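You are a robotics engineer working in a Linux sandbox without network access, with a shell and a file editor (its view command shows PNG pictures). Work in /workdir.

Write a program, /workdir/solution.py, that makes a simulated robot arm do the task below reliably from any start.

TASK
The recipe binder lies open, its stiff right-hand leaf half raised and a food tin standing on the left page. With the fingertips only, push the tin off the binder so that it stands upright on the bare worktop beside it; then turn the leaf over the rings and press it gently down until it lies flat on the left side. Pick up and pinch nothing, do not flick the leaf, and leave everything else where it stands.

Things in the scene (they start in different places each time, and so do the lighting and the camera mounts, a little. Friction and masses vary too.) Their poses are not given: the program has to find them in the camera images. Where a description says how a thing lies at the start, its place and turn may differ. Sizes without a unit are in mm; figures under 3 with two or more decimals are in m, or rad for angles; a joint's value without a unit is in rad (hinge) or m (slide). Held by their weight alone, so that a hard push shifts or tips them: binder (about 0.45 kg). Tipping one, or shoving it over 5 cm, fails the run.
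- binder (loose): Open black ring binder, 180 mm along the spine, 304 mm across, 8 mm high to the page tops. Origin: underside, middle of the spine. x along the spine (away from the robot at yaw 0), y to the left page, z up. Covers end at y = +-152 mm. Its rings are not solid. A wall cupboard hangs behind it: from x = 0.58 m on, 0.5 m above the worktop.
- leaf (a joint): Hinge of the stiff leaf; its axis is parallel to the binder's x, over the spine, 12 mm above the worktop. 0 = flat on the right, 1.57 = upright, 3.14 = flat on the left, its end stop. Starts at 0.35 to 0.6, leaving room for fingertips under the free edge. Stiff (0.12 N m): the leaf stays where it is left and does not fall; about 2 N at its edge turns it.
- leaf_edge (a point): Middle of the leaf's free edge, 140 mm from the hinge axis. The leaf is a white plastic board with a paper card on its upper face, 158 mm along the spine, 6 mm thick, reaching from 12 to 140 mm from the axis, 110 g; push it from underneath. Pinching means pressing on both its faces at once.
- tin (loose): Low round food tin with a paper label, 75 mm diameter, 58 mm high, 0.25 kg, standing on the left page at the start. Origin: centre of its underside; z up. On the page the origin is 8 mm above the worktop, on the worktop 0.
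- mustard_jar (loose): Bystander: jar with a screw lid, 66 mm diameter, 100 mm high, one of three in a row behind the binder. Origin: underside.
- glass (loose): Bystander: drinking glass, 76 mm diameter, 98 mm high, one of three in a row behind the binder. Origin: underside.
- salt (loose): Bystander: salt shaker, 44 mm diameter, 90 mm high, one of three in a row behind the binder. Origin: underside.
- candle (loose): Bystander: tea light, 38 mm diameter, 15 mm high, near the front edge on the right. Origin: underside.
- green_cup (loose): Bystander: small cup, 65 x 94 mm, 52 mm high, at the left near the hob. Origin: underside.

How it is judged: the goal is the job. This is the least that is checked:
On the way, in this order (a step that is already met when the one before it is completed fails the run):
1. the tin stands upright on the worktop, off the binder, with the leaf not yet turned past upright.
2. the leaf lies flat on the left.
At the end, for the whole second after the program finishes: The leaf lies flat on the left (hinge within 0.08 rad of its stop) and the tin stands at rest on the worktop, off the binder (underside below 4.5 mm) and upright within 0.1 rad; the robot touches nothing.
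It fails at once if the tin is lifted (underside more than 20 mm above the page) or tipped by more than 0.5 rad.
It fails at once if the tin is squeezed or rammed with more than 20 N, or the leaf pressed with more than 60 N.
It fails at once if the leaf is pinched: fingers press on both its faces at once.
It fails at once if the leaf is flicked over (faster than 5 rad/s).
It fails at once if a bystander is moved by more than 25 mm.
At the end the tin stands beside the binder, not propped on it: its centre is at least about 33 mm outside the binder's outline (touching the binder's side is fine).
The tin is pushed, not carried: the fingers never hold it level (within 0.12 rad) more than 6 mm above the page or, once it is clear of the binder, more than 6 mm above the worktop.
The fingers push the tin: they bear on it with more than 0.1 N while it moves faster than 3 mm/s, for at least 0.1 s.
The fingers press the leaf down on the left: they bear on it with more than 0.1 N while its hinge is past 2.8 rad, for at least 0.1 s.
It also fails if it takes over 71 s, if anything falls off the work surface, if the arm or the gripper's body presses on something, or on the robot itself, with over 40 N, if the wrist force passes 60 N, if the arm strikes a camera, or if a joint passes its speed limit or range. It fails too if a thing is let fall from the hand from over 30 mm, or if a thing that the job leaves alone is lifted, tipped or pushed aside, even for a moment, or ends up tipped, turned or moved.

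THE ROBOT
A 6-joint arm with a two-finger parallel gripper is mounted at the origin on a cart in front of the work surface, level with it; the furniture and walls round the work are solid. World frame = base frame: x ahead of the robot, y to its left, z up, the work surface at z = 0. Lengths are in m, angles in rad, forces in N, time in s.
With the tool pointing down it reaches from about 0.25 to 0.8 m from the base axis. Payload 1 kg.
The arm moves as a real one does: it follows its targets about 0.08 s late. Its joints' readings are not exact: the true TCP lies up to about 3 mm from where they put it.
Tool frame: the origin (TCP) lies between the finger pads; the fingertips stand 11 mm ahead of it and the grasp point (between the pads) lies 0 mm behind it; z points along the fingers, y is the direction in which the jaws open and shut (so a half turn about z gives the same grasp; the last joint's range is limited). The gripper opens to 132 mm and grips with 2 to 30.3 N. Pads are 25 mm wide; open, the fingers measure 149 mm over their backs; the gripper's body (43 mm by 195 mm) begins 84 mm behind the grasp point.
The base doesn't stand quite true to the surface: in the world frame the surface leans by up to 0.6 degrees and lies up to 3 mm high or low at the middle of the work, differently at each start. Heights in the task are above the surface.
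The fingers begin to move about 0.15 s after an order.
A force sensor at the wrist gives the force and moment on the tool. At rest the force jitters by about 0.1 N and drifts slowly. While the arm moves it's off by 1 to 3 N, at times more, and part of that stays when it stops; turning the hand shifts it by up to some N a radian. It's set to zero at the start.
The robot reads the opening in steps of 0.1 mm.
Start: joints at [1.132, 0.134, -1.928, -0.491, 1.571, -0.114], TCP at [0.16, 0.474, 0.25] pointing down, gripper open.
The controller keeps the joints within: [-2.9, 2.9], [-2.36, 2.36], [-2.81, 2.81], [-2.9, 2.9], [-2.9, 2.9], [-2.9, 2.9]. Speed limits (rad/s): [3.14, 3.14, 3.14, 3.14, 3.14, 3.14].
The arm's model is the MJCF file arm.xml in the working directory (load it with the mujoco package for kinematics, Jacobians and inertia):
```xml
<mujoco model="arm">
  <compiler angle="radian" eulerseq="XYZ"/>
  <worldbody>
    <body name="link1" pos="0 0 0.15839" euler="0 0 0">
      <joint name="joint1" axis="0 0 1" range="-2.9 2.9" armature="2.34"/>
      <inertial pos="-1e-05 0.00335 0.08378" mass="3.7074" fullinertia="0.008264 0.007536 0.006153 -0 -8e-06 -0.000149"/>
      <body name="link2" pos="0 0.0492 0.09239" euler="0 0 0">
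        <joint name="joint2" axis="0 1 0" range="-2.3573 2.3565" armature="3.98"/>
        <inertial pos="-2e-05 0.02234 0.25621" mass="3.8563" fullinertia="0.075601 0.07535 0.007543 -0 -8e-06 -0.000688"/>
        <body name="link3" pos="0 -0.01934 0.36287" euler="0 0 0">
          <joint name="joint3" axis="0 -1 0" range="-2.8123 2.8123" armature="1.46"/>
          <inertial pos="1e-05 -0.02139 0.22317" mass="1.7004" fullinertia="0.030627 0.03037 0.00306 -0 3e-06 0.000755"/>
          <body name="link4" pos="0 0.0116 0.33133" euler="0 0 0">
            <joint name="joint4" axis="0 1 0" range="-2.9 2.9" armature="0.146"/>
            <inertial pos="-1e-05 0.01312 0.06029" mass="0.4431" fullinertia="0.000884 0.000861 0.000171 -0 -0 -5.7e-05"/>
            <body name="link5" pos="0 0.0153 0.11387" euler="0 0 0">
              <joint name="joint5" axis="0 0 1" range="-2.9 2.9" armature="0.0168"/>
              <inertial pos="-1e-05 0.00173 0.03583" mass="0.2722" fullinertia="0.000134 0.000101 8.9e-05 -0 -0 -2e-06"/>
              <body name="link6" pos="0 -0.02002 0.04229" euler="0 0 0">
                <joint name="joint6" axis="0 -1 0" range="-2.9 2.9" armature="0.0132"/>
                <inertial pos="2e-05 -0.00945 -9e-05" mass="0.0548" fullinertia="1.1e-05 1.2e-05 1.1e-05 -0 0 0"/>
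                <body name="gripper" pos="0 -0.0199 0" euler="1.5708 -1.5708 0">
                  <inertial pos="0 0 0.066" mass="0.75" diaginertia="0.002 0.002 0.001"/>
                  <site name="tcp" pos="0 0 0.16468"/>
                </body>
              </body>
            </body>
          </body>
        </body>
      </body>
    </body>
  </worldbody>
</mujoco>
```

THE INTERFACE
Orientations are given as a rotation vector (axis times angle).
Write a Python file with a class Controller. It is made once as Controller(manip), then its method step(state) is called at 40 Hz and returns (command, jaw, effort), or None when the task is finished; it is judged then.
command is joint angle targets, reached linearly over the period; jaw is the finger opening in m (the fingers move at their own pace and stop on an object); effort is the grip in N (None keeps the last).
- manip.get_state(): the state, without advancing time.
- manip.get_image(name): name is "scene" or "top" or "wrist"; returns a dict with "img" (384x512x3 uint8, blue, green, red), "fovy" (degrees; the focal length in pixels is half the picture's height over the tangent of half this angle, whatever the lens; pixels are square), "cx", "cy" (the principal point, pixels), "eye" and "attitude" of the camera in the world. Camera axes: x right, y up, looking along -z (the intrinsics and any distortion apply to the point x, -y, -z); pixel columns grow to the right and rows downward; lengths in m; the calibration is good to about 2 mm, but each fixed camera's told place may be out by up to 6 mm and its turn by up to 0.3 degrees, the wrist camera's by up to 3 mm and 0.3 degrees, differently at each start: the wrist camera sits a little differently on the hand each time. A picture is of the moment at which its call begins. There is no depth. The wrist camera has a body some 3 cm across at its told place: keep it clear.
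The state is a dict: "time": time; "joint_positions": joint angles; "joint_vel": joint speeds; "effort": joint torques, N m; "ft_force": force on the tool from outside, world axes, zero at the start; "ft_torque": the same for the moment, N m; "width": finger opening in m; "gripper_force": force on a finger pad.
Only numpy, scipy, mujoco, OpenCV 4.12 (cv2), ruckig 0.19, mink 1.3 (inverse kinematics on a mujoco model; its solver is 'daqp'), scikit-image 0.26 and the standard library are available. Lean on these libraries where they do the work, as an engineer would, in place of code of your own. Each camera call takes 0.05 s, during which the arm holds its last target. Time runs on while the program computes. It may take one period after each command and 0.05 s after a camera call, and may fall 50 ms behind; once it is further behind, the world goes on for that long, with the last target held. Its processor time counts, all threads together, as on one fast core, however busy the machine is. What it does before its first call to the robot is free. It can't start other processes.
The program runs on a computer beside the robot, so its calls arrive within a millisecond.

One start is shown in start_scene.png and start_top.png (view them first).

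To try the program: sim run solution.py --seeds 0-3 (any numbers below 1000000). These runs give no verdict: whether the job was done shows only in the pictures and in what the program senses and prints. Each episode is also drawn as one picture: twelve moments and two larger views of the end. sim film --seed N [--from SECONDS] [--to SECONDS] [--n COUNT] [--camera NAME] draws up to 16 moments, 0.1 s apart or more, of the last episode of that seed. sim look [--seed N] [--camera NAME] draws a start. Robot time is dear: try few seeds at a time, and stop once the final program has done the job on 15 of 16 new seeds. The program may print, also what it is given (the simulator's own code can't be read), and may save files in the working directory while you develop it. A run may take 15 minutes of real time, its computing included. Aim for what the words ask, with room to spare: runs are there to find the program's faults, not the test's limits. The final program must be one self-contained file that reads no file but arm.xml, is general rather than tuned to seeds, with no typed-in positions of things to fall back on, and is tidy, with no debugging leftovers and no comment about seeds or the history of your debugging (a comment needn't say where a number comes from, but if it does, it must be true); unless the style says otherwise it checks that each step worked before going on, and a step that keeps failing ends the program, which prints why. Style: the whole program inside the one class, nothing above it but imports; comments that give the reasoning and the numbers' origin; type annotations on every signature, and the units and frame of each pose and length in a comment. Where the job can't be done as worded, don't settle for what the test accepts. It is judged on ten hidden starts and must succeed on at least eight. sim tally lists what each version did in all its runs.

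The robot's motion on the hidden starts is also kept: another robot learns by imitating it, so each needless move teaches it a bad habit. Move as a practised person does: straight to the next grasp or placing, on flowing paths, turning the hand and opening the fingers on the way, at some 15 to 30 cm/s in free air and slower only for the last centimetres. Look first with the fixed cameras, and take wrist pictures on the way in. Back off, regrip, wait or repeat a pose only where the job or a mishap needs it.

View /workdir/start_scene.png

View /workdir/start_top.png

```bash
cd /workdir; ls -la; cat arm.xml | head -5; sim --help; nproc
```

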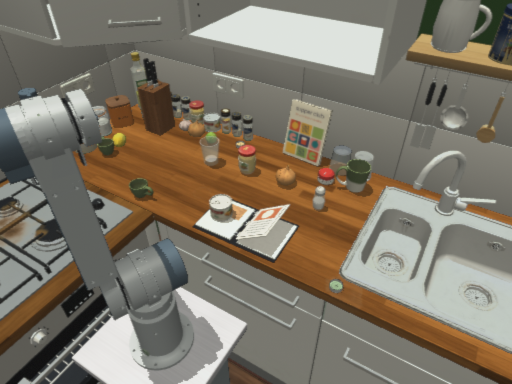

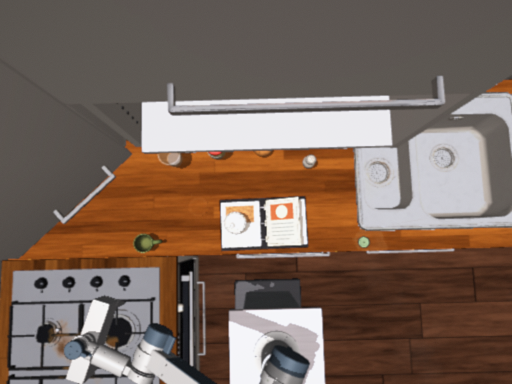

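```text
total 500
drwxr-xr-x  3 agent agent   4096 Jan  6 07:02 .
drwxr-xr-x 23 root  root    4096 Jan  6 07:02 ..
-rw-r--r--  1 agent agent   2076 Jan  1  1970 arm.xml
drwxr-xr-x  2 agent agent   4096 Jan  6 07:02 pics
-rw-r--r--  1 agent agent 258062 Jan  1  1970 start_scene.png
-rw-r--r--  1 agent agent 232647 Jan  1  1970 start_top.png
<mujoco model="arm">
  <compiler angle="radian" eulerseq="XYZ"/>
  <worldbody>
    <body name="link1" pos="0 0 0.15839" euler="0 0 0">
      <joint name="joint1" axis="0 0 1" range="-2.9 2.9" armature="2.34"/>
usage: sim [-h] {run,look,film,tally} ...

positional arguments:
  {run,look,film,tally}

options:
  -h, --help            show this help message and exit
4
```

```bash
cd /workdir; for c in run look film tally; do sim $c --help; done; ls pics
cat > probe.py <<'E'
import numpy as np, cv2, pickle, time, os
class Controller:
    def __init__(s, manip):
        s.m=manip
        d={n:manip.get_image(n) for n in ("scene","top","wrist")}
        d['state']=manip.get_state()
        os.makedirs('data',exist_ok=True)
        k=len(os.listdir('data'))
        pickle.dump(d,open(f'data/p{time.time():.3f}.pkl','wb'))
        for n in ("scene","top","wrist"): print(n,{k:v for k,v in d[n].items() if k!='img'})
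        print(d['state'])
    def step(s,state): return None
E
sim run probe.py --seeds 0-1; ls data pics
```

```text
usage: sim run [-h] [--seeds SEEDS] [--film] program

positional arguments:
  program

options:
  -h, --help     show this help message and exit
  --seeds SEEDS
  --film
usage: sim look [-h] [--seed SEED] [--camera CAMERA]

options:
  -h, --help       show this help message and exit
  --seed SEED
  --camera CAMERA
usage: sim film [-h] [--seed SEED] [--from START] [--to STOP] [--n N]
                [--camera CAMERA]

options:
  -h, --help       show this help message and exit
  --seed SEED
  --from START
  --to STOP
  --n N
  --camera CAMERA
usage: sim tally [-h] [program]

positional arguments:
  program

options:
  -h, --help  show this help message and exit
seed 0: ran (1.45 s)
  peaks (forces smoothed over 0.04 s; joint_speed as a share of its limit): {'wrist_N': 0.03, 'joint_speed': 0.0}
  printed:
    scene {'fovy': 51.92836392944012, 'cx': 256.67879364105505, 'cy': 189.52458201315537, 'eye': array([-0.31207341, -0.50059547,  0.91696765]), 'attitude': array([ 0.80896933, -0.42290306, -0.97465681])}
    top {'fovy': 51.27726532946147, 'cx': 251.64222587889475, 'cy': 191.44979703573352, 'eye': array([0.38552268, 0.06071798, 1.400549  ]), 'attitude': array([ 0.10449569, -0.09861462, -1.56599837])}
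    wrist {'fovy': 60.92739058995265, 'cx': 256.7264717855187, 'cy': 190.4020871890618, 'eye': array([0.17852862, 0.5442671 , 0.39425811]), 'attitude': array([-0.26436574,  0.04437712, -0.32319976])}
    {'time': 0.15, 'joint_positions': array([ 1.13215033,  0.13448848, -1.92820892, -0.49062185,  1.57079564,
           -0.11378574]), 'joint_vel': array([ 7.57884685e-05,  5.62482597e-04, -1.29270189e-03, -1.34401795e-04,
           -1.97985097e-04, -6.71608527e-04]), 'effort': array([-4.98194757e-03, -1.76072377e+01,  1.27675480e+01, -1.94026641e+00,
           -1.50149166e-02,  9.35527095e-03]), 'ft_force': array([ 0.02889189,  0.03859032, -0.07711849]), 'ft_torque': array([-0.01049275,  0.00283726,  0.01640738]), 'gripper_force': 0.0, 'width': 0.131859}
seed 1: ran (1.45 s)
  peaks (forces smoothed over 0.04 s; joint_speed as a share of its limit): {'wrist_N': 0.01, 'joint_speed': 0.0}
  printed:
    scene {'fovy': 51.92836392944012, 'cx': 256.67879364105505, 'cy': 189.52458201315537, 'eye': array([-0.28841432, -0.47659328,  0.92696467]), 'attitude': array([ 0.79804541, -0.43471448, -0.95037364])}
    top {'fovy': 51.27726532946147, 'cx': 251.64222587889475, 'cy': 191.44979703573352, 'eye': array([0.39659771, 0.05858586, 1.39443646]), 'attitude': array([ 0.07146463, -0.08116678, -1.58835339])}
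    wrist {'fovy': 60.92739058995265, 'cx': 256.7264717855187, 'cy': 190.4020871890618, 'eye': array([0.17842327, 0.54404566, 0.39367378]), 'attitude': array([-0.26544983,  0.04468501, -0.32316166])}
    {'time': 0.15, 'joint_positions': array([ 1.13217542,  0.13444479, -1.92934057, -0.4906317 ,  1.57079375,
           -0.11381445]), 'joint_vel': array([-3.73502392e-06, -5.09714257e-04, -6.08510626e-04,  1.91426046e-04,
            4.16426968e-04,  1.10796237e-03]), 'effort': array([-1.23492936e-01, -1.73611743e+01,  9.57459378e+00, -1.92689960e+00,
            2.63470930e-03,  5.74201338e-03]), 'ft_force': array([ 0.05404217, -0.00801486,  0.01107092]), 'ft_torque': array([ 1.34920670e-02, -2.92836138e-05,  5.56458662e-04]), 'gripper_force': 0.0, 'width': 0.131859}
2 run
data:
p1799219002.775.pkl
p1799219002.811.pkl

pics:
```

```bash
cd /workdir; sim run probe.py --seeds 2-9 >/dev/null; ls . pics data; cat > v.py <<'E'
import pickle,glob,cv2,numpy as np
fs=sorted(glob.glob('data/p*.pkl'))
T=[];S=[]
for f in fs:
    d=pickle.load(open(f,'rb'))
    T.append(cv2.resize(d['top']['img'][140:280,170:360],None,fx=2.5,fy=2.5,interpolation=cv2.INTER_CUBIC))
    S.append(cv2.resize(d['scene']['img'][150:290,160:350],None,fx=2.5,fy=2.5,interpolation=cv2.INTER_CUBIC))
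def g(L): 
    L=L+[L[0]*0]*(-len(L)%4)
    return np.vstack([np.hstack(L[i:i+4]) for i in range(0,len(L),4)])
cv2.imwrite('T.png',g(T));cv2.imwrite('S.png',g(S))
cv2.imwrite('W.png',d['wrist']['img'])
E
python v.py
```

View /workdir/T.png

View /workdir/S.png

View /workdir/W.png

```text
.:
arm.xml
data
pics
probe.py
start_scene.png
start_top.png

data:
p1799219002.775.pkl
p1799219002.811.pkl
p1799219023.168.pkl
p1799219024.676.pkl
p1799219025.496.pkl
p1799219025.588.pkl
p1799219033.340.pkl
p1799219035.323.pkl
p1799219035.403.pkl
p1799219035.537.pkl

pics:
```

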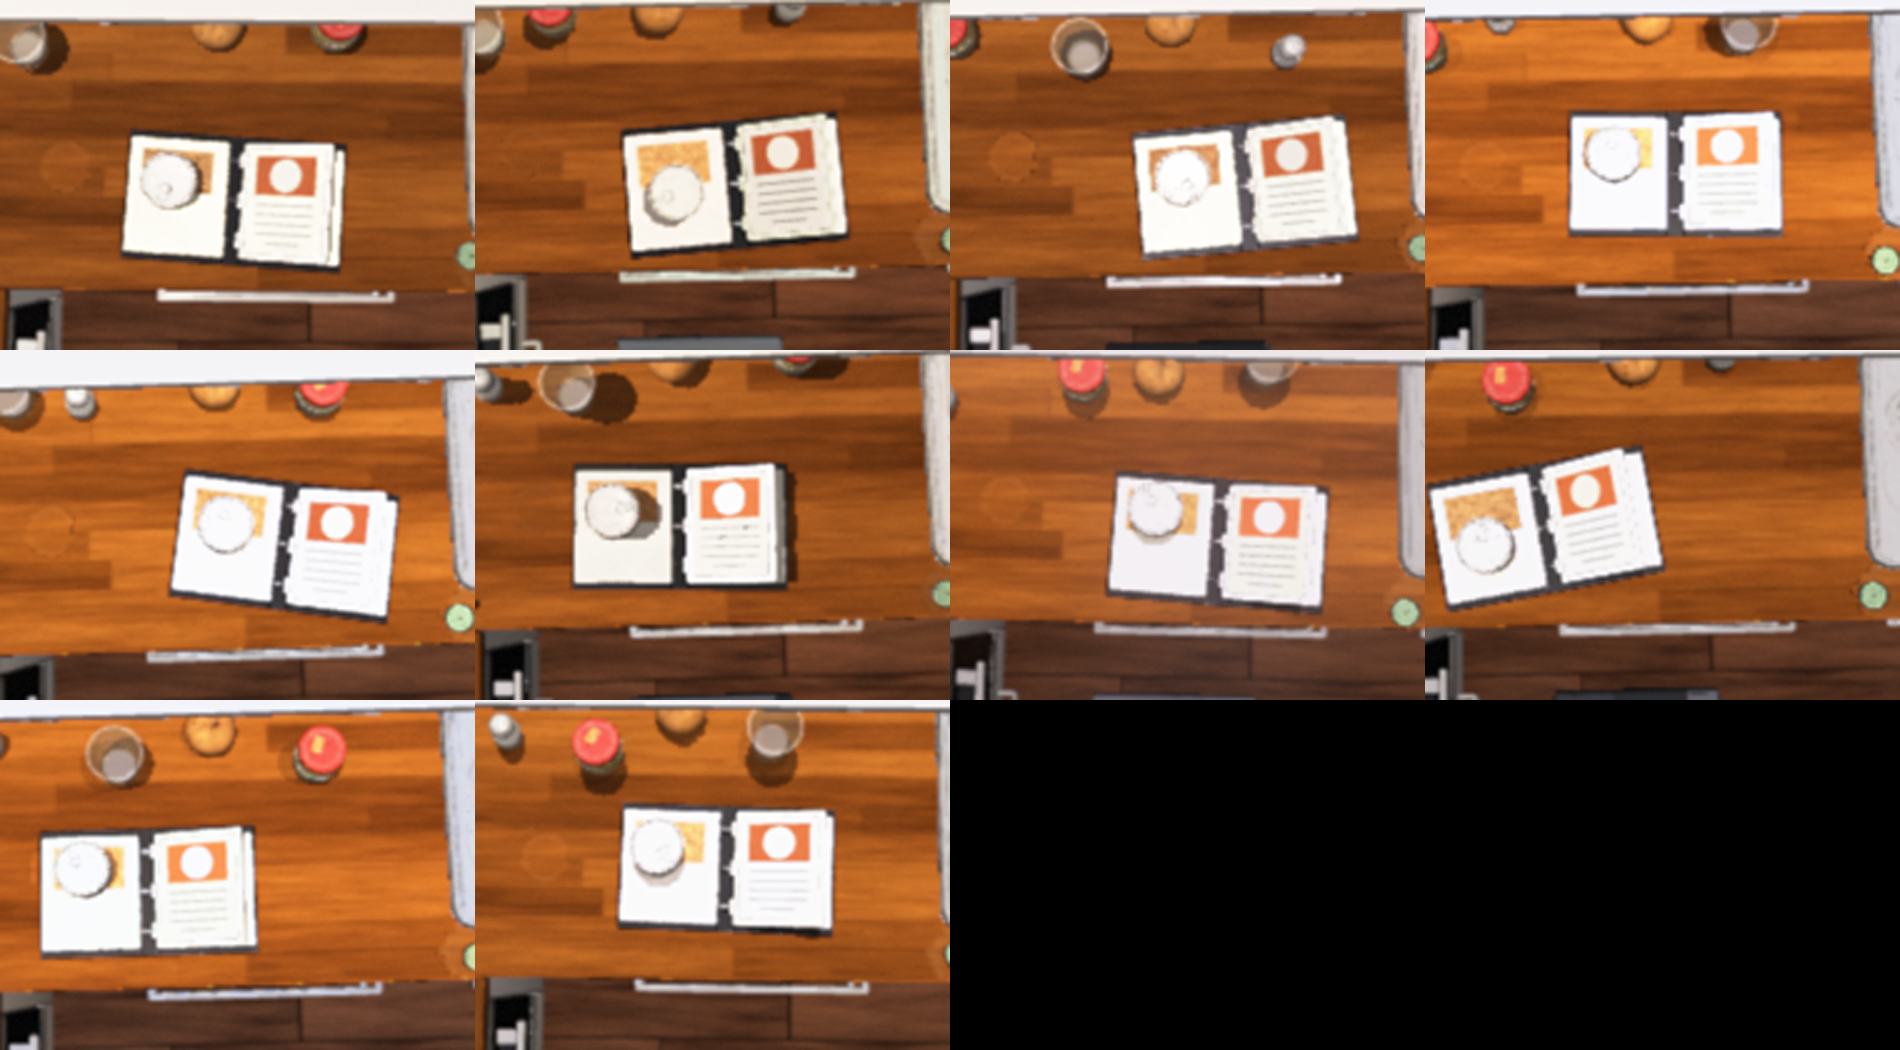

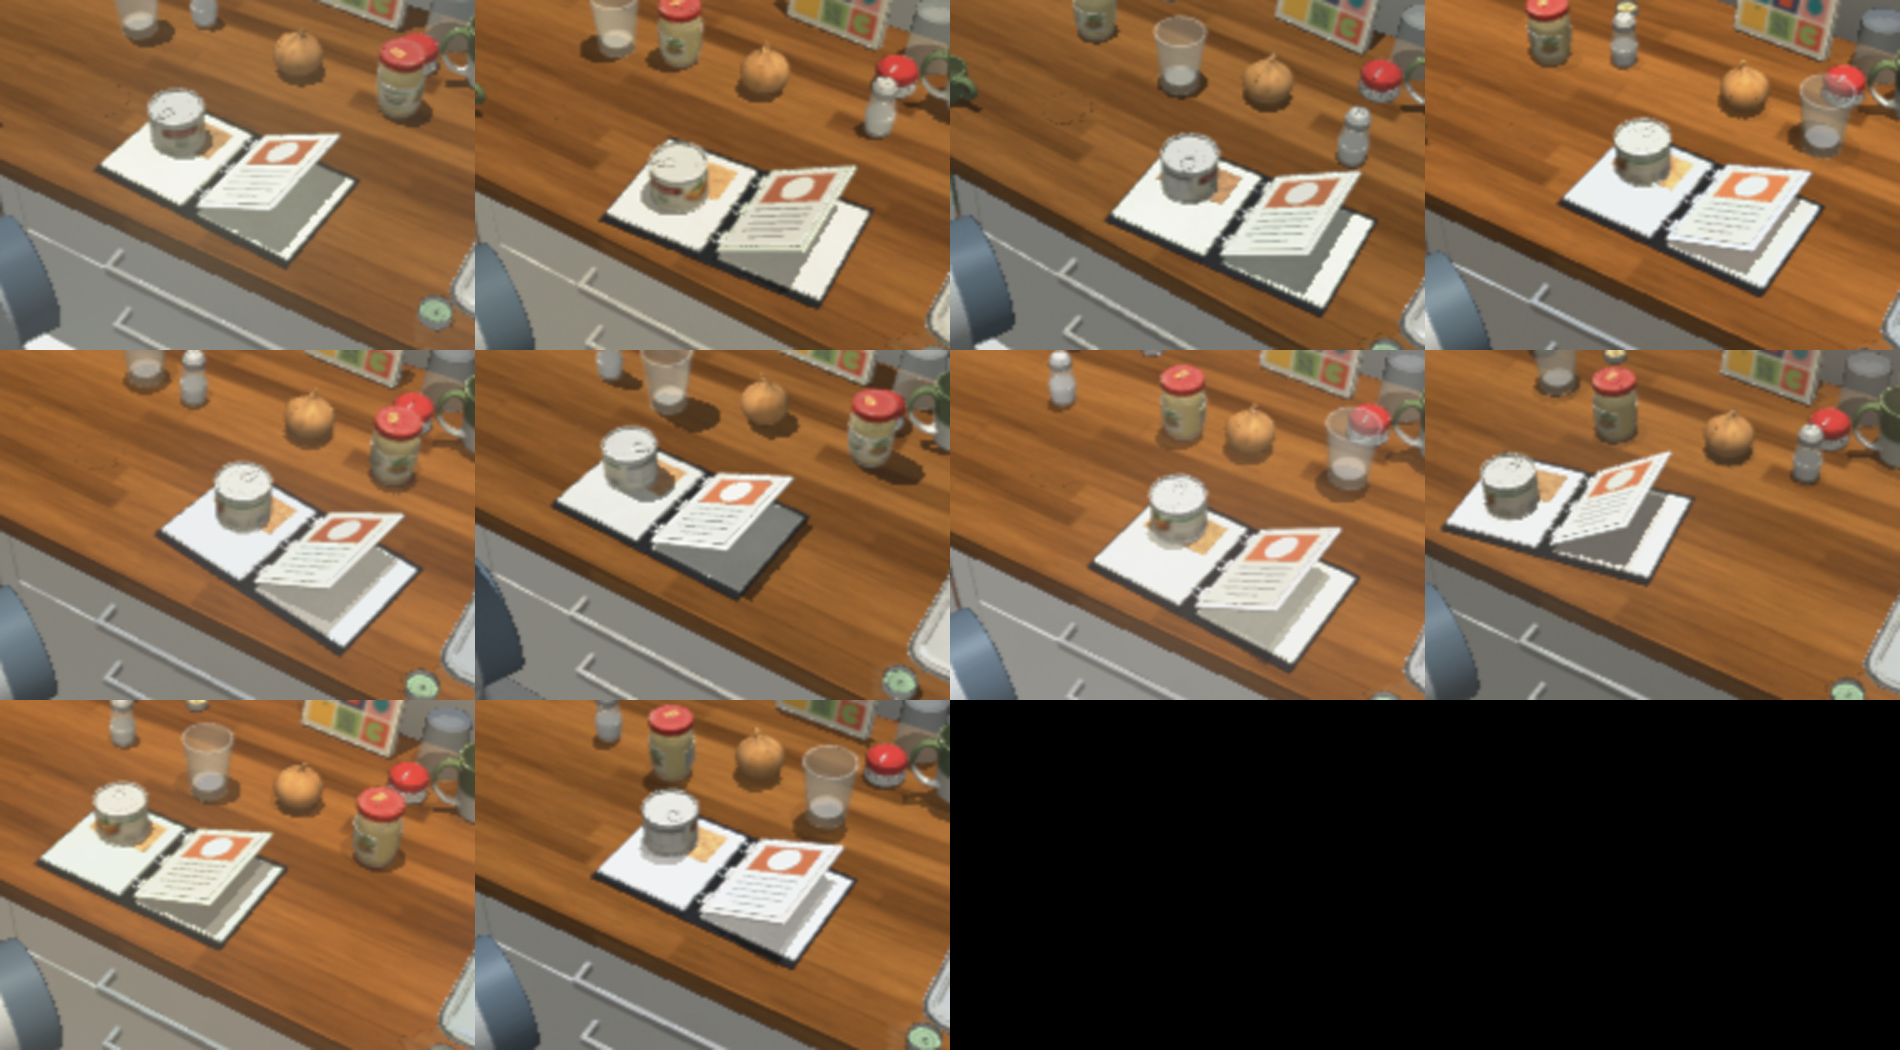

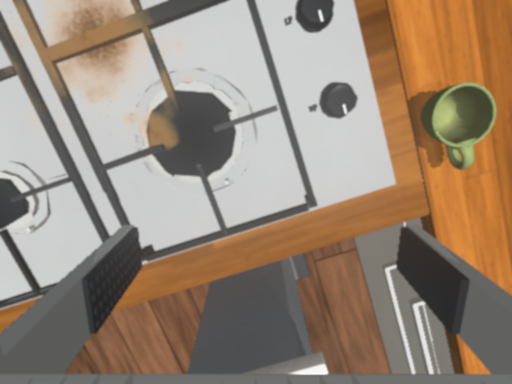

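```bash
cd /workdir; cat > v2.py <<'E'
import pickle,glob,cv2,numpy as np,mujoco
from scipy.spatial.transform import Rotation as R
fs=sorted(glob.glob('data/p*.pkl'))
def proj(c,P):
    q=(P-c['eye'])@R.from_rotvec(c['attitude']).as_matrix(); f=192/np.tan(np.radians(c['fovy'])/2)
    return np.stack([c['cx']+f*q[...,0]/-q[...,2],c['cy']-f*q[...,1]/-q[...,2]],-1)
X,Y=np.meshgrid(np.arange(.75,.15,-.002),np.arange(.65,-.45,-.002),indexing='ij')
L=[]
for f in fs[:9]:
    d=pickle.load(open(f,'rb'));c=d['top']
    uv=proj(c,np.stack([X,Y,0*X+.004],-1)).astype(np.float32)
    im=cv2.remap(c['img'],uv[...,0],uv[...,1],cv2.INTER_LINEAR)
    for x in np.arange(.2,.75,.1): im[int((.75-x)/.002),::4]=(255,255,0)
    for y in np.arange(-.4,.65,.1): im[::4,int((.65-y)/.002)]=(255,255,0) if abs(y)>.01 else (0,255,0)
    L.append(im)
cv2.imwrite('T.png',np.vstack([np.hstack(L[i:i+3]) for i in range(0,9,3)]))
m=mujoco.MjModel.from_xml_path('arm.xml');D=mujoco.MjData(m)
for f in fs:
    d=pickle.load(open(f,'rb'))
    D.qpos[:]=d['state']['joint_positions'];mujoco.mj_kinematics(m,D)
    Rt=D.site_xmat[0].reshape(3,3);w=d['wrist']
    print(Rt.T@(w['eye']-D.site_xpos[0]),R.from_matrix(Rt.T@R.from_rotvec(w['attitude']).as_matrix()).as_rotvec())
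print(Rt,D.site_xpos)
E
python v2.py
```

View /workdir/T.png

```text
[ 0.07276432 -0.0045389  -0.14526429] [2.0796454  2.08025717 0.2788011 ]
[ 0.07277008 -0.00452327 -0.14524115] [2.07957809 2.08028849 0.27886091]
[ 0.07276403 -0.00449138 -0.14523371] [2.07951397 2.08034541 0.2788956 ]
[ 0.07276392 -0.00450489 -0.14526554] [2.07954961 2.08036966 0.27882948]
[ 0.07276122 -0.00449057 -0.14521639] [2.07952513 2.08032794 0.27891502]
[ 0.07277454 -0.0045161  -0.14524147] [2.07957675 2.08027121 0.27884623]
[ 0.07275633 -0.00450149 -0.14522302] [2.07947965 2.08032257 0.27892411]
[ 0.07276473 -0.00450264 -0.14524541] [2.07959756 2.08026182 0.27884508]
[ 0.07277121 -0.00452299 -0.14526924] [2.0796603  2.08028139 0.27878597]
[ 0.07276989 -0.00450528 -0.14520474] [2.0795123  2.08028872 0.27887459]
[[ 3.19103794e-01  9.47719621e-01 -5.36827114e-04]
 [ 9.47719031e-01 -3.19104201e-01 -1.07055691e-03]
 [-1.18589158e-03 -1.67142501e-04 -9.99999283e-01]] [[0.15949964 0.47370994 0.2491352 ]]
```

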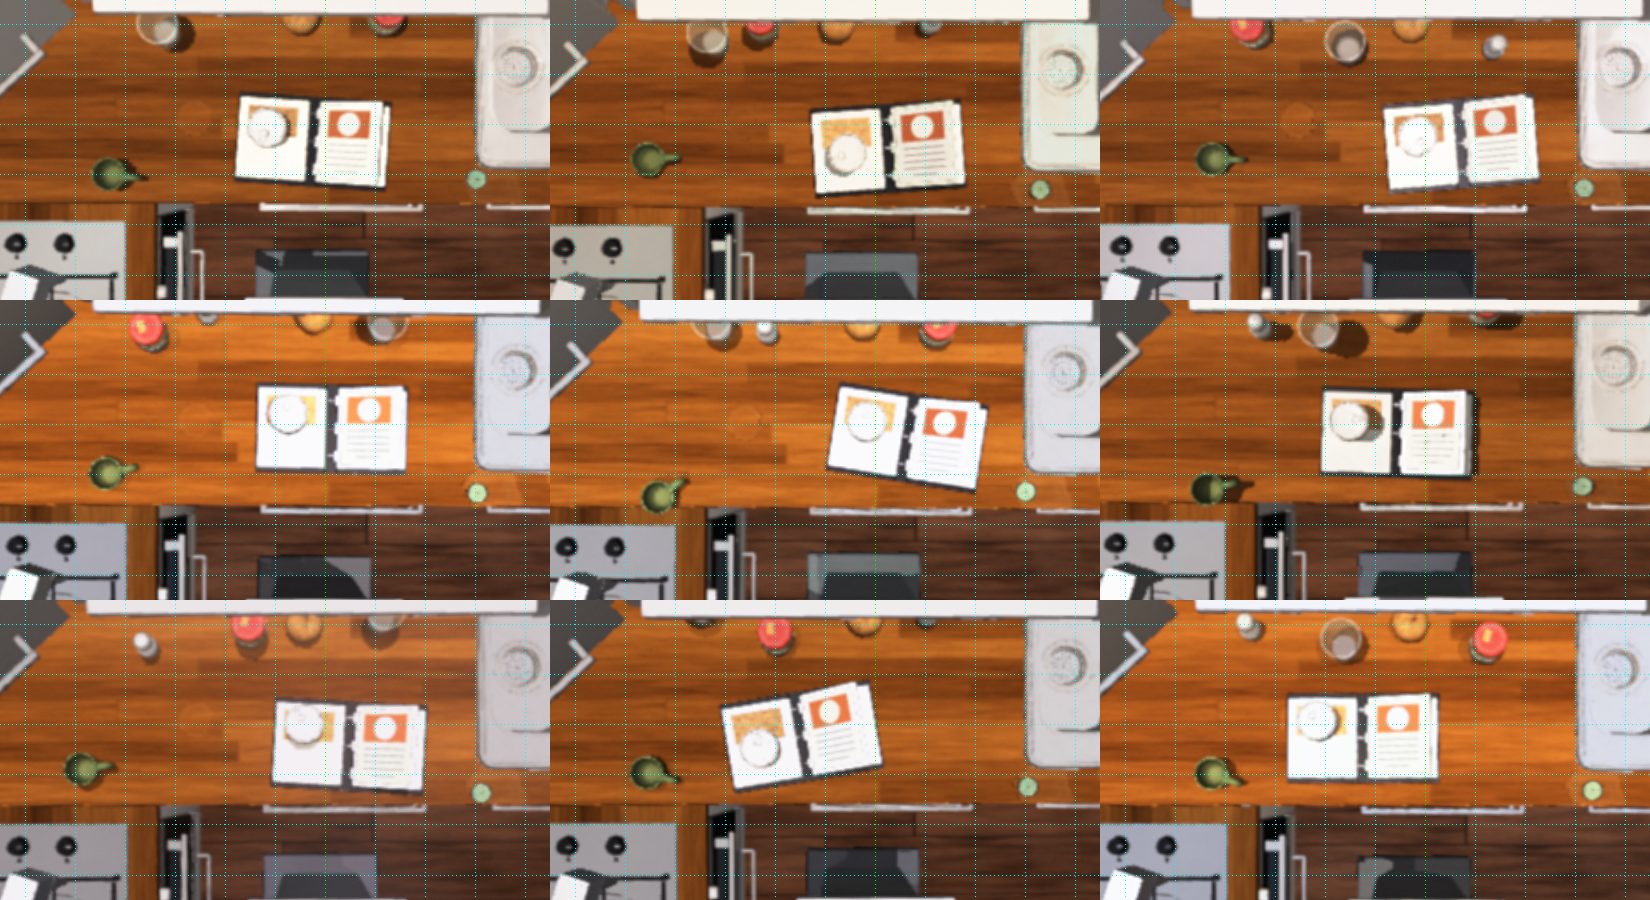

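```bash
cd /workdir; cat > hover.py <<'E'
import numpy as np, cv2, pickle, time, os, mujoco, mink
from scipy.spatial.transform import Rotation as R
def proj(c,P):
    q=(P-c['eye'])@R.from_rotvec(c['attitude']).as_matrix(); f=192/np.tan(np.radians(c['fovy'])/2)
    return np.stack([c['cx']+f*q[...,0]/-q[...,2],c['cy']-f*q[...,1]/-q[...,2]],-1)
def coarse(c):
    s=.004
    X,Y=np.meshgrid(np.arange(.2,.8,s),np.arange(-.5,.5,s),indexing='ij')
    uv=proj(c,np.stack([X,Y,0*X+.008],-1)).astype(np.float32)
    im=cv2.remap(c['img'],uv[...,0],uv[...,1],cv2.INTER_LINEAR)[...,0].astype(np.float32)
    a,b=np.meshgrid(np.arange(-30,31)*s,np.arange(-45,46)*s,indexing='ij')
    best=[]
    for yaw in np.arange(-.5,.51,.04):
        x=a*np.cos(yaw)+b*np.sin(yaw);y=-a*np.sin(yaw)+b*np.cos(yaw)
        t=((abs(x)<.082)&(abs(y)>.012)&(abs(y)<.148)).astype(np.float32)
        _,v,_,(j,i)=cv2.minMaxLoc(cv2.matchTemplate(im,t,cv2.TM_CCOEFF_NORMED))
        best.append((v,X[i+30,j+45],Y[i+30,j+45],yaw))
    return max(best)
class Controller:
    def __init__(s, manip):
        s.m=manip; s.model=mujoco.MjModel.from_xml_path('arm.xml'); s.cfg=mink.Configuration(s.model)
        s.task=mink.FrameTask('tcp','site',1.,1.)
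        s.d={n:manip.get_image(n) for n in ("scene","top")}
        s.st=manip.get_state(); s.cfg.update(s.st['joint_positions']); s.g=s.run()
    def ik(s,p):
        Rm=R.from_euler('ZX',p[3:]).as_matrix()@np.array([[0,1,0],[1,0,0],[0,0,-1.]])
        s.task.set_target(mink.SE3.from_rotation_and_translation(mink.SO3.from_matrix(Rm),p[:3]))
        for _ in range(3): s.cfg.integrate_inplace(mink.solve_ik(s.cfg,[s.task],1.,'daqp',1e-6),1.)
        return s.cfg.q.copy()
    def run(s):
        v,x,y,yaw=coarse(s.d['top']); print(v,x,y,yaw); s.d['coarse']=(x,y,yaw)
        p=np.array([.16,.474,.25,-.325,0]); s.d['w']=[]
        c,n=np.cos(yaw),np.sin(yaw)
        for k,(by,z,a,T) in enumerate([(.14,.2,0,1.8),(.04,.14,0,.8),(-.17,.12,.9,1.8)]):
            g=np.array([x-n*by,y+c*by,z,yaw,a])
            for i,u in enumerate(np.linspace(0,1,int(T*40))):
                yield s.ik(p+(g-p)*u**3*(10-15*u+6*u*u)),.03,None
                if k==0 and i==50: s.d['w'].append(s.m.get_image('wrist'))
            for _ in range(8): yield s.ik(g),.03,None
            p=g; s.d['w'].append(s.m.get_image('wrist')); print(s.st['joint_positions'],s.st['ft_force'],s.st['width'])
        pickle.dump(s.d,open(f'data/h{time.time():.3f}.pkl','wb'))
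    def step(s,state):
        s.st=state
        return next(s.g,None)
E
sim run hover.py --seeds 0-1; python - <<'E'
import pickle,glob,cv2,numpy as np
L=[np.hstack([w['img'] for w in pickle.load(open(f,'rb'))['w']]) for f in sorted(glob.glob('/workdir/data/h*'))]
cv2.imwrite('/workdir/W.png',np.vstack(L))
E
ls pics
```

View /workdir/W.png

```text
seed 0: ran (6.6 s)
  peaks (forces smoothed over 0.04 s; joint_speed as a share of its limit): {'wrist_N': 2.17, 'joint_speed': 0.41}
  printed:
    0.8893533945083618 0.46800000000000025 0.02800000000000047 -0.06000000000000022
    [ 0.22612646  0.22437095 -1.9929864  -0.64691156  1.57081197 -1.28485896] [-1.44652439  0.43163082 -0.49689639] 0.029988
    [ 0.02244069  0.28859927 -2.15499269 -0.87403801  1.57087795 -1.48713815] [-1.23758449  0.03711706 -0.1901338 ] 0.029988
    [-0.69776851  0.4950454  -1.83947761 -0.12034598  2.25148299 -2.44370992] [-1.63710236 -1.79783932  3.97696896] 0.029988
seed 1: ran (6.6 s)
  peaks (forces smoothed over 0.04 s; joint_speed as a share of its limit): {'wrist_N': 2.26, 'joint_speed': 0.49}
  printed:
    0.877064049243927 0.45600000000000024 -0.023999999999999577 0.05999999999999972
    [ 0.13022418  0.11811733 -2.12470056 -0.67219494  1.57078766 -1.50080866] [ 0.82214584  1.23852211 -0.05950759] 0.029988
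    [-0.09171465  0.2428614  -2.22246326 -0.89497495  1.57080915 -1.72114419] [ 1.15883771  1.23839124 -0.0257959 ] 0.029988
    [-0.73525348  0.60697794 -1.60046181  0.09582409  2.15125316 -2.59416907] [ 0.86896093  0.13308071 -2.55765459] 0.029988
seed 0 drawn, picture: /workdir/pics/film_12_0.png
seed 1 drawn, picture: /workdir/pics/film_12_1.png
2 run
film_12_0.png
film_12_1.png
```

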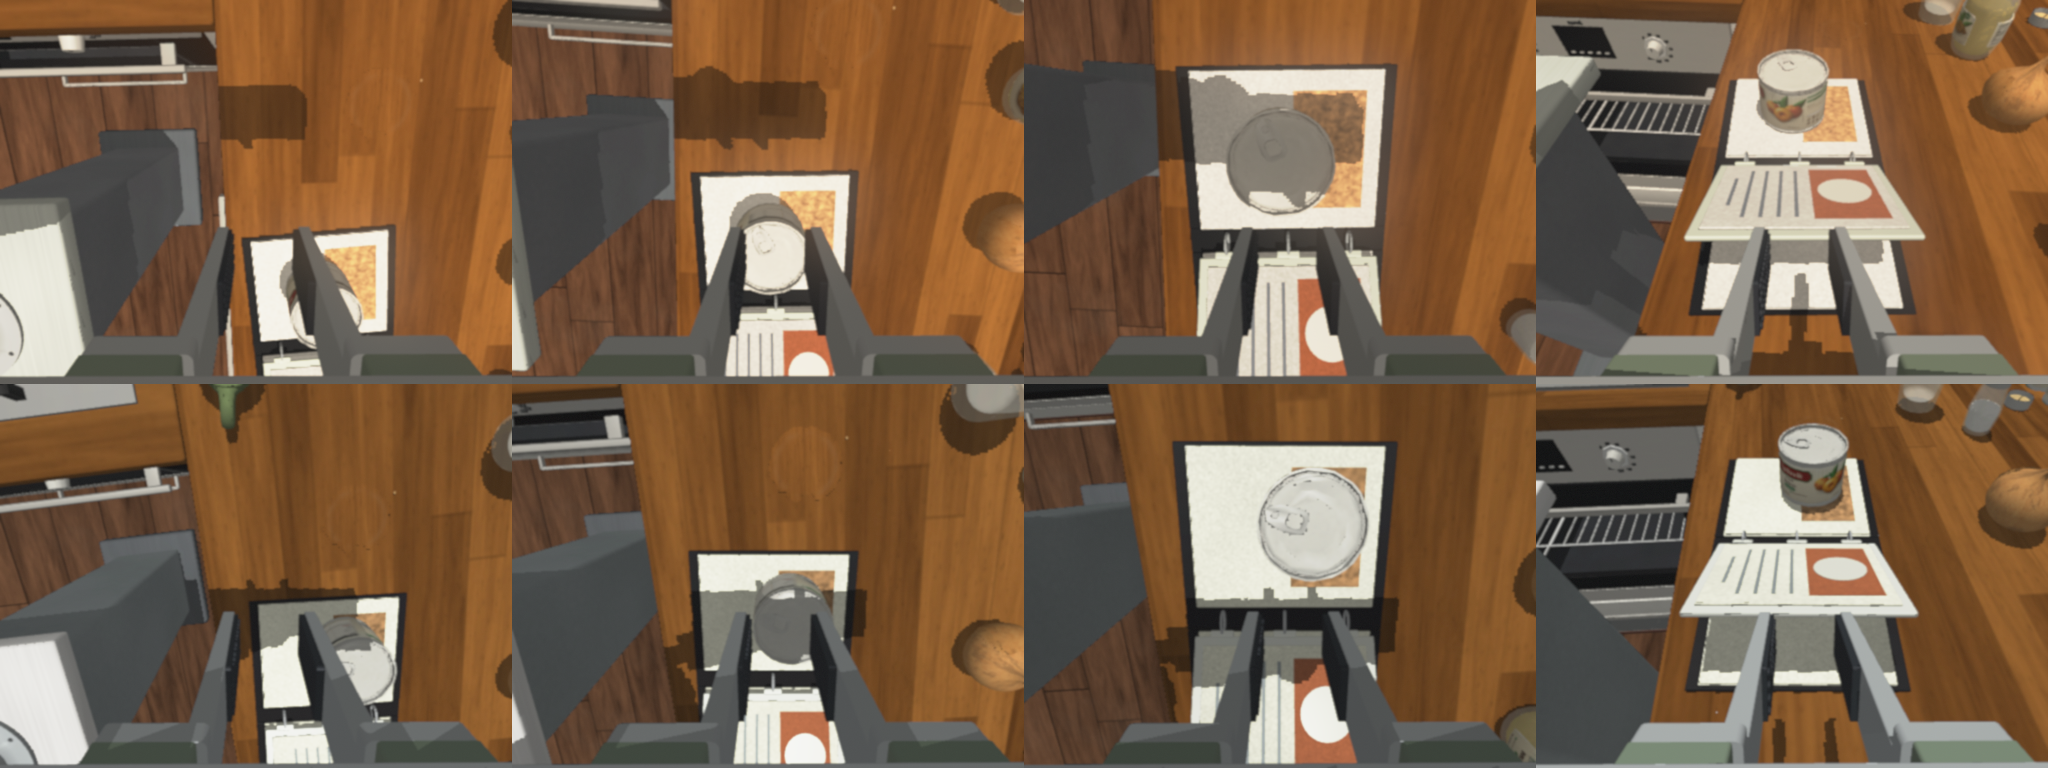

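View /workdir/pics/film_12_0.png

```bash
cd /workdir; cat > v3.py <<'E'
import pickle,glob,cv2,numpy as np
from hover import proj
L=[]
for f in sorted(glob.glob('data/h*')):
    d=pickle.load(open(f,'rb'));x,y,yaw=d['coarse'];row=[]
    for k in (2,3):
        c=d['w'][k]
        b,a=np.meshgrid(np.arange(.18,-.18,-.0005),np.arange(-.11,.11,.0005),indexing='ij')
        P=np.stack([x+a*np.cos(yaw)-b*np.sin(yaw),y+a*np.sin(yaw)+b*np.cos(yaw),0*a+.008],-1)
        uv=proj(c,P).astype(np.float32)
        im=cv2.remap(c['img'],uv[...,0],uv[...,1],cv2.INTER_LINEAR);L.append(im)
        g=im.astype(float).sum(2)
        def ed(p,o,s):
            dd=p[4:]-p[:-4]; 
            return [(round(o+s*(i+2),1),int(dd[i])) for i in range(1,len(dd)-1) if abs(dd[i])>35 and abs(dd[i])>=abs(dd[i-1]) and abs(dd[i])>abs(dd[i+1])]
        print(k,'x',ed(g[80:90].mean(0),-110,.5)); print('  y',ed(g[:,75:85].mean(1),180,-.5))
cv2.imwrite('W.png',np.hstack(L))
E
python v3.py
```

View /workdir/W.png

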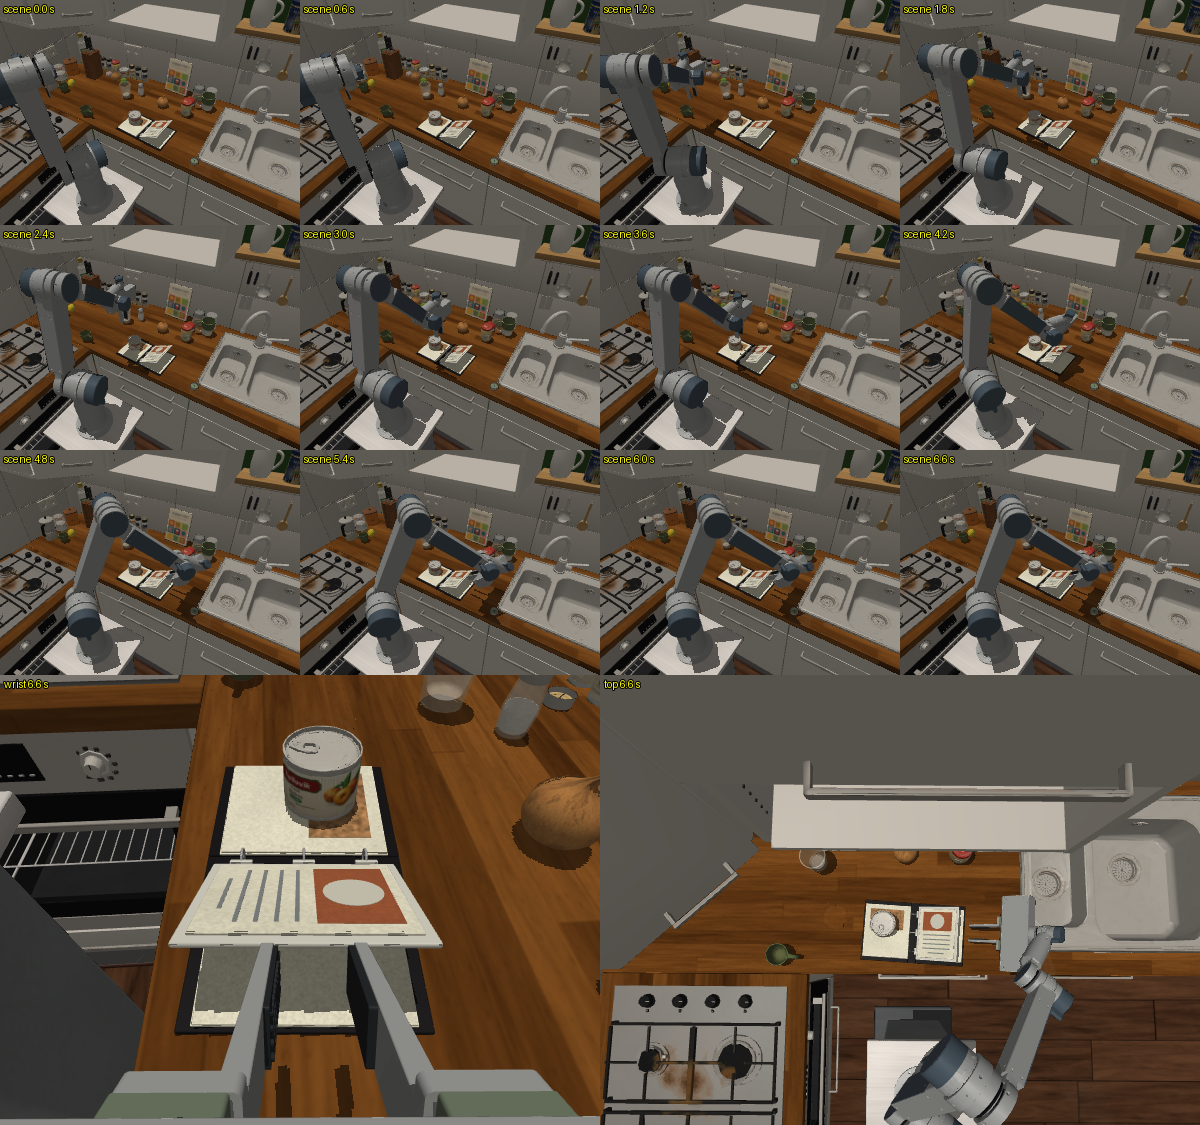

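```text
2 x [(-88.5, -81), (-78.5, 87), (79.5, -166), (89.0, 65)]
  y [(140.0, -109), (136.5, 403), (128.0, -191), (60.0, 229), (0.0, -374), (-22.5, 200), (-29.0, 172), (-36.0, -131), (-39.0, 123), (-75.5, -54), (-76.5, -53), (-79.5, -64), (-173.0, -254)]
3 x [(-104.5, 58), (-78.0, 60), (-49.0, 95), (37.5, -74), (79.0, -72)]
  y [(136.0, 132), (-3.5, -247), (-14.0, 211), (-64.5, 55), (-87.5, 48), (-90.0, -87), (-97.0, 58), (-101.5, -179), (-123.5, 245), (-162.0, -411), (-166.5, 119)]
2 x [(-90.5, -69), (-80.0, 397), (79.5, -412), (89.0, 44)]
  y [(147.0, -76), (143.5, 422), (13.0, -269), (6.0, -180), (-16.5, 161), (-75.5, 232), (-111.0, -60), (-118.5, -37), (-168.0, 59), (-173.0, -291)]
3 x [(-90.5, -65), (-81.0, 292), (-23.0, -289), (-18.5, 57), (0.5, 43), (5.0, 37), (44.5, -48), (64.0, 242), (79.0, -296), (88.0, 43)]
  y [(147.0, 164), (9.5, -88), (3.5, -250), (0.0, 119), (-6.5, 197), (-56.5, 41), (-81.5, -92), (-83.5, 103), (-92.0, -142), (-144.0, 285), (-154.5, -333), (-161.0, 78)]
```

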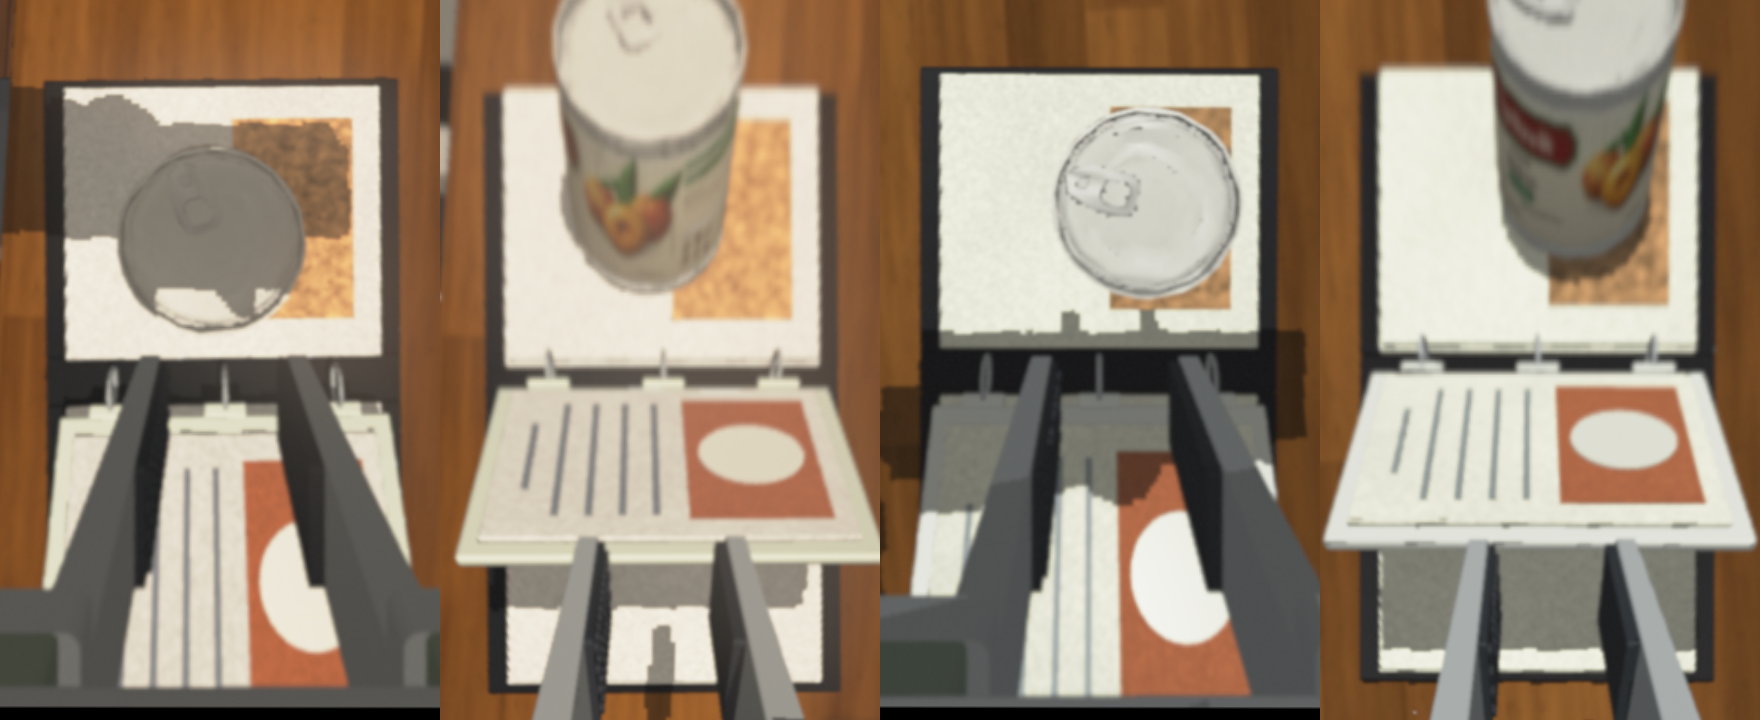

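```bash
cd /workdir; cat > k.py <<'E'
import numpy as np,mujoco,mink,hover
s=hover.Controller.__new__(hover.Controller)
s.model=mujoco.MjModel.from_xml_path('arm.xml'); s.cfg=mink.Configuration(s.model); s.task=mink.FrameTask('tcp','site',1.,1.)
np.set_printoptions(precision=2,suppress=True)
for a in (.8,.95):
 for x in (.44,.51):
  for y in (-.11,.17):
   for yaw in (-.26,.26):
    s.cfg.update(np.array([1.132, 0.134, -1.928, -0.491, 1.571, -0.114]))
    p=np.array([.16,.474,.25,-.325,0]);by=-.185
    m=np.array([x,y,.1,yaw,0])
    g=np.array([x-np.sin(yaw)*by,y+np.cos(yaw)*by,.045,yaw,a])
    for u in np.linspace(0,1,30): s.ik(p+(m-p)*u)
    for u in np.linspace(0,1,30): q=s.ik(m+(g-m)*u)
    print(a,x,y,yaw,q,s.cfg.data.xpos[4:7,2])
E
python k.py
```

```text
0.8 0.44 -0.11 -0.26 [-0.98  0.66 -1.82 -0.31  2.14 -2.47] [0.28 0.21 0.17]
0.8 0.44 -0.11 0.26 [-0.77  0.9  -1.26  0.13  1.95 -2.75] [0.29 0.22 0.17]
0.8 0.44 0.17 -0.26 [-0.55  0.55 -2.47 -1.16  2.33 -1.97] [0.23 0.2  0.17]
0.8 0.44 0.17 0.26 [-0.38  0.65 -1.88 -0.4   2.18 -2.39] [0.27 0.21 0.17]
0.8 0.51 -0.11 -0.26 [-0.89  0.75 -1.66 -0.3   2.19 -2.38] [0.27 0.21 0.17]
0.8 0.51 -0.11 0.26 [-0.7   1.05 -0.97  0.25  1.99 -2.69] [0.29 0.21 0.17]
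0.8 0.51 0.17 -0.26 [-0.47  0.64 -2.27 -1.13  2.35 -1.86] [0.22 0.2  0.17]
0.8 0.51 0.17 0.26 [-0.34  0.77 -1.63 -0.3   2.2  -2.35] [0.27 0.21 0.17]
0.95 0.44 -0.11 -0.26 [-1.01  0.72 -1.72 -0.1   2.21 -2.58] [0.27 0.19 0.15]
0.95 0.44 -0.11 0.26 [-0.78  1.   -1.09  0.37  1.99 -2.82] [0.28 0.2  0.15]
0.95 0.44 0.17 -0.26 [-0.6   0.56 -2.43 -0.99  2.45 -2.11] [0.23 0.18 0.15]
0.95 0.44 0.17 0.26 [-0.41  0.7  -1.78 -0.2   2.26 -2.51] [0.27 0.19 0.15]
0.95 0.51 -0.11 -0.26 [-0.91  0.81 -1.56 -0.09  2.27 -2.49] [0.27 0.19 0.15]
0.95 0.51 -0.11 0.26 [-0.72  1.17 -0.74  0.52  2.04 -2.77] [0.28 0.2  0.15]
0.95 0.51 0.17 -0.26 [-0.51  0.66 -2.24 -1.    2.48 -1.98] [0.22 0.18 0.15]
0.95 0.51 0.17 0.26 [-0.37  0.82 -1.53 -0.1   2.29 -2.46] [0.26 0.19 0.15]
```

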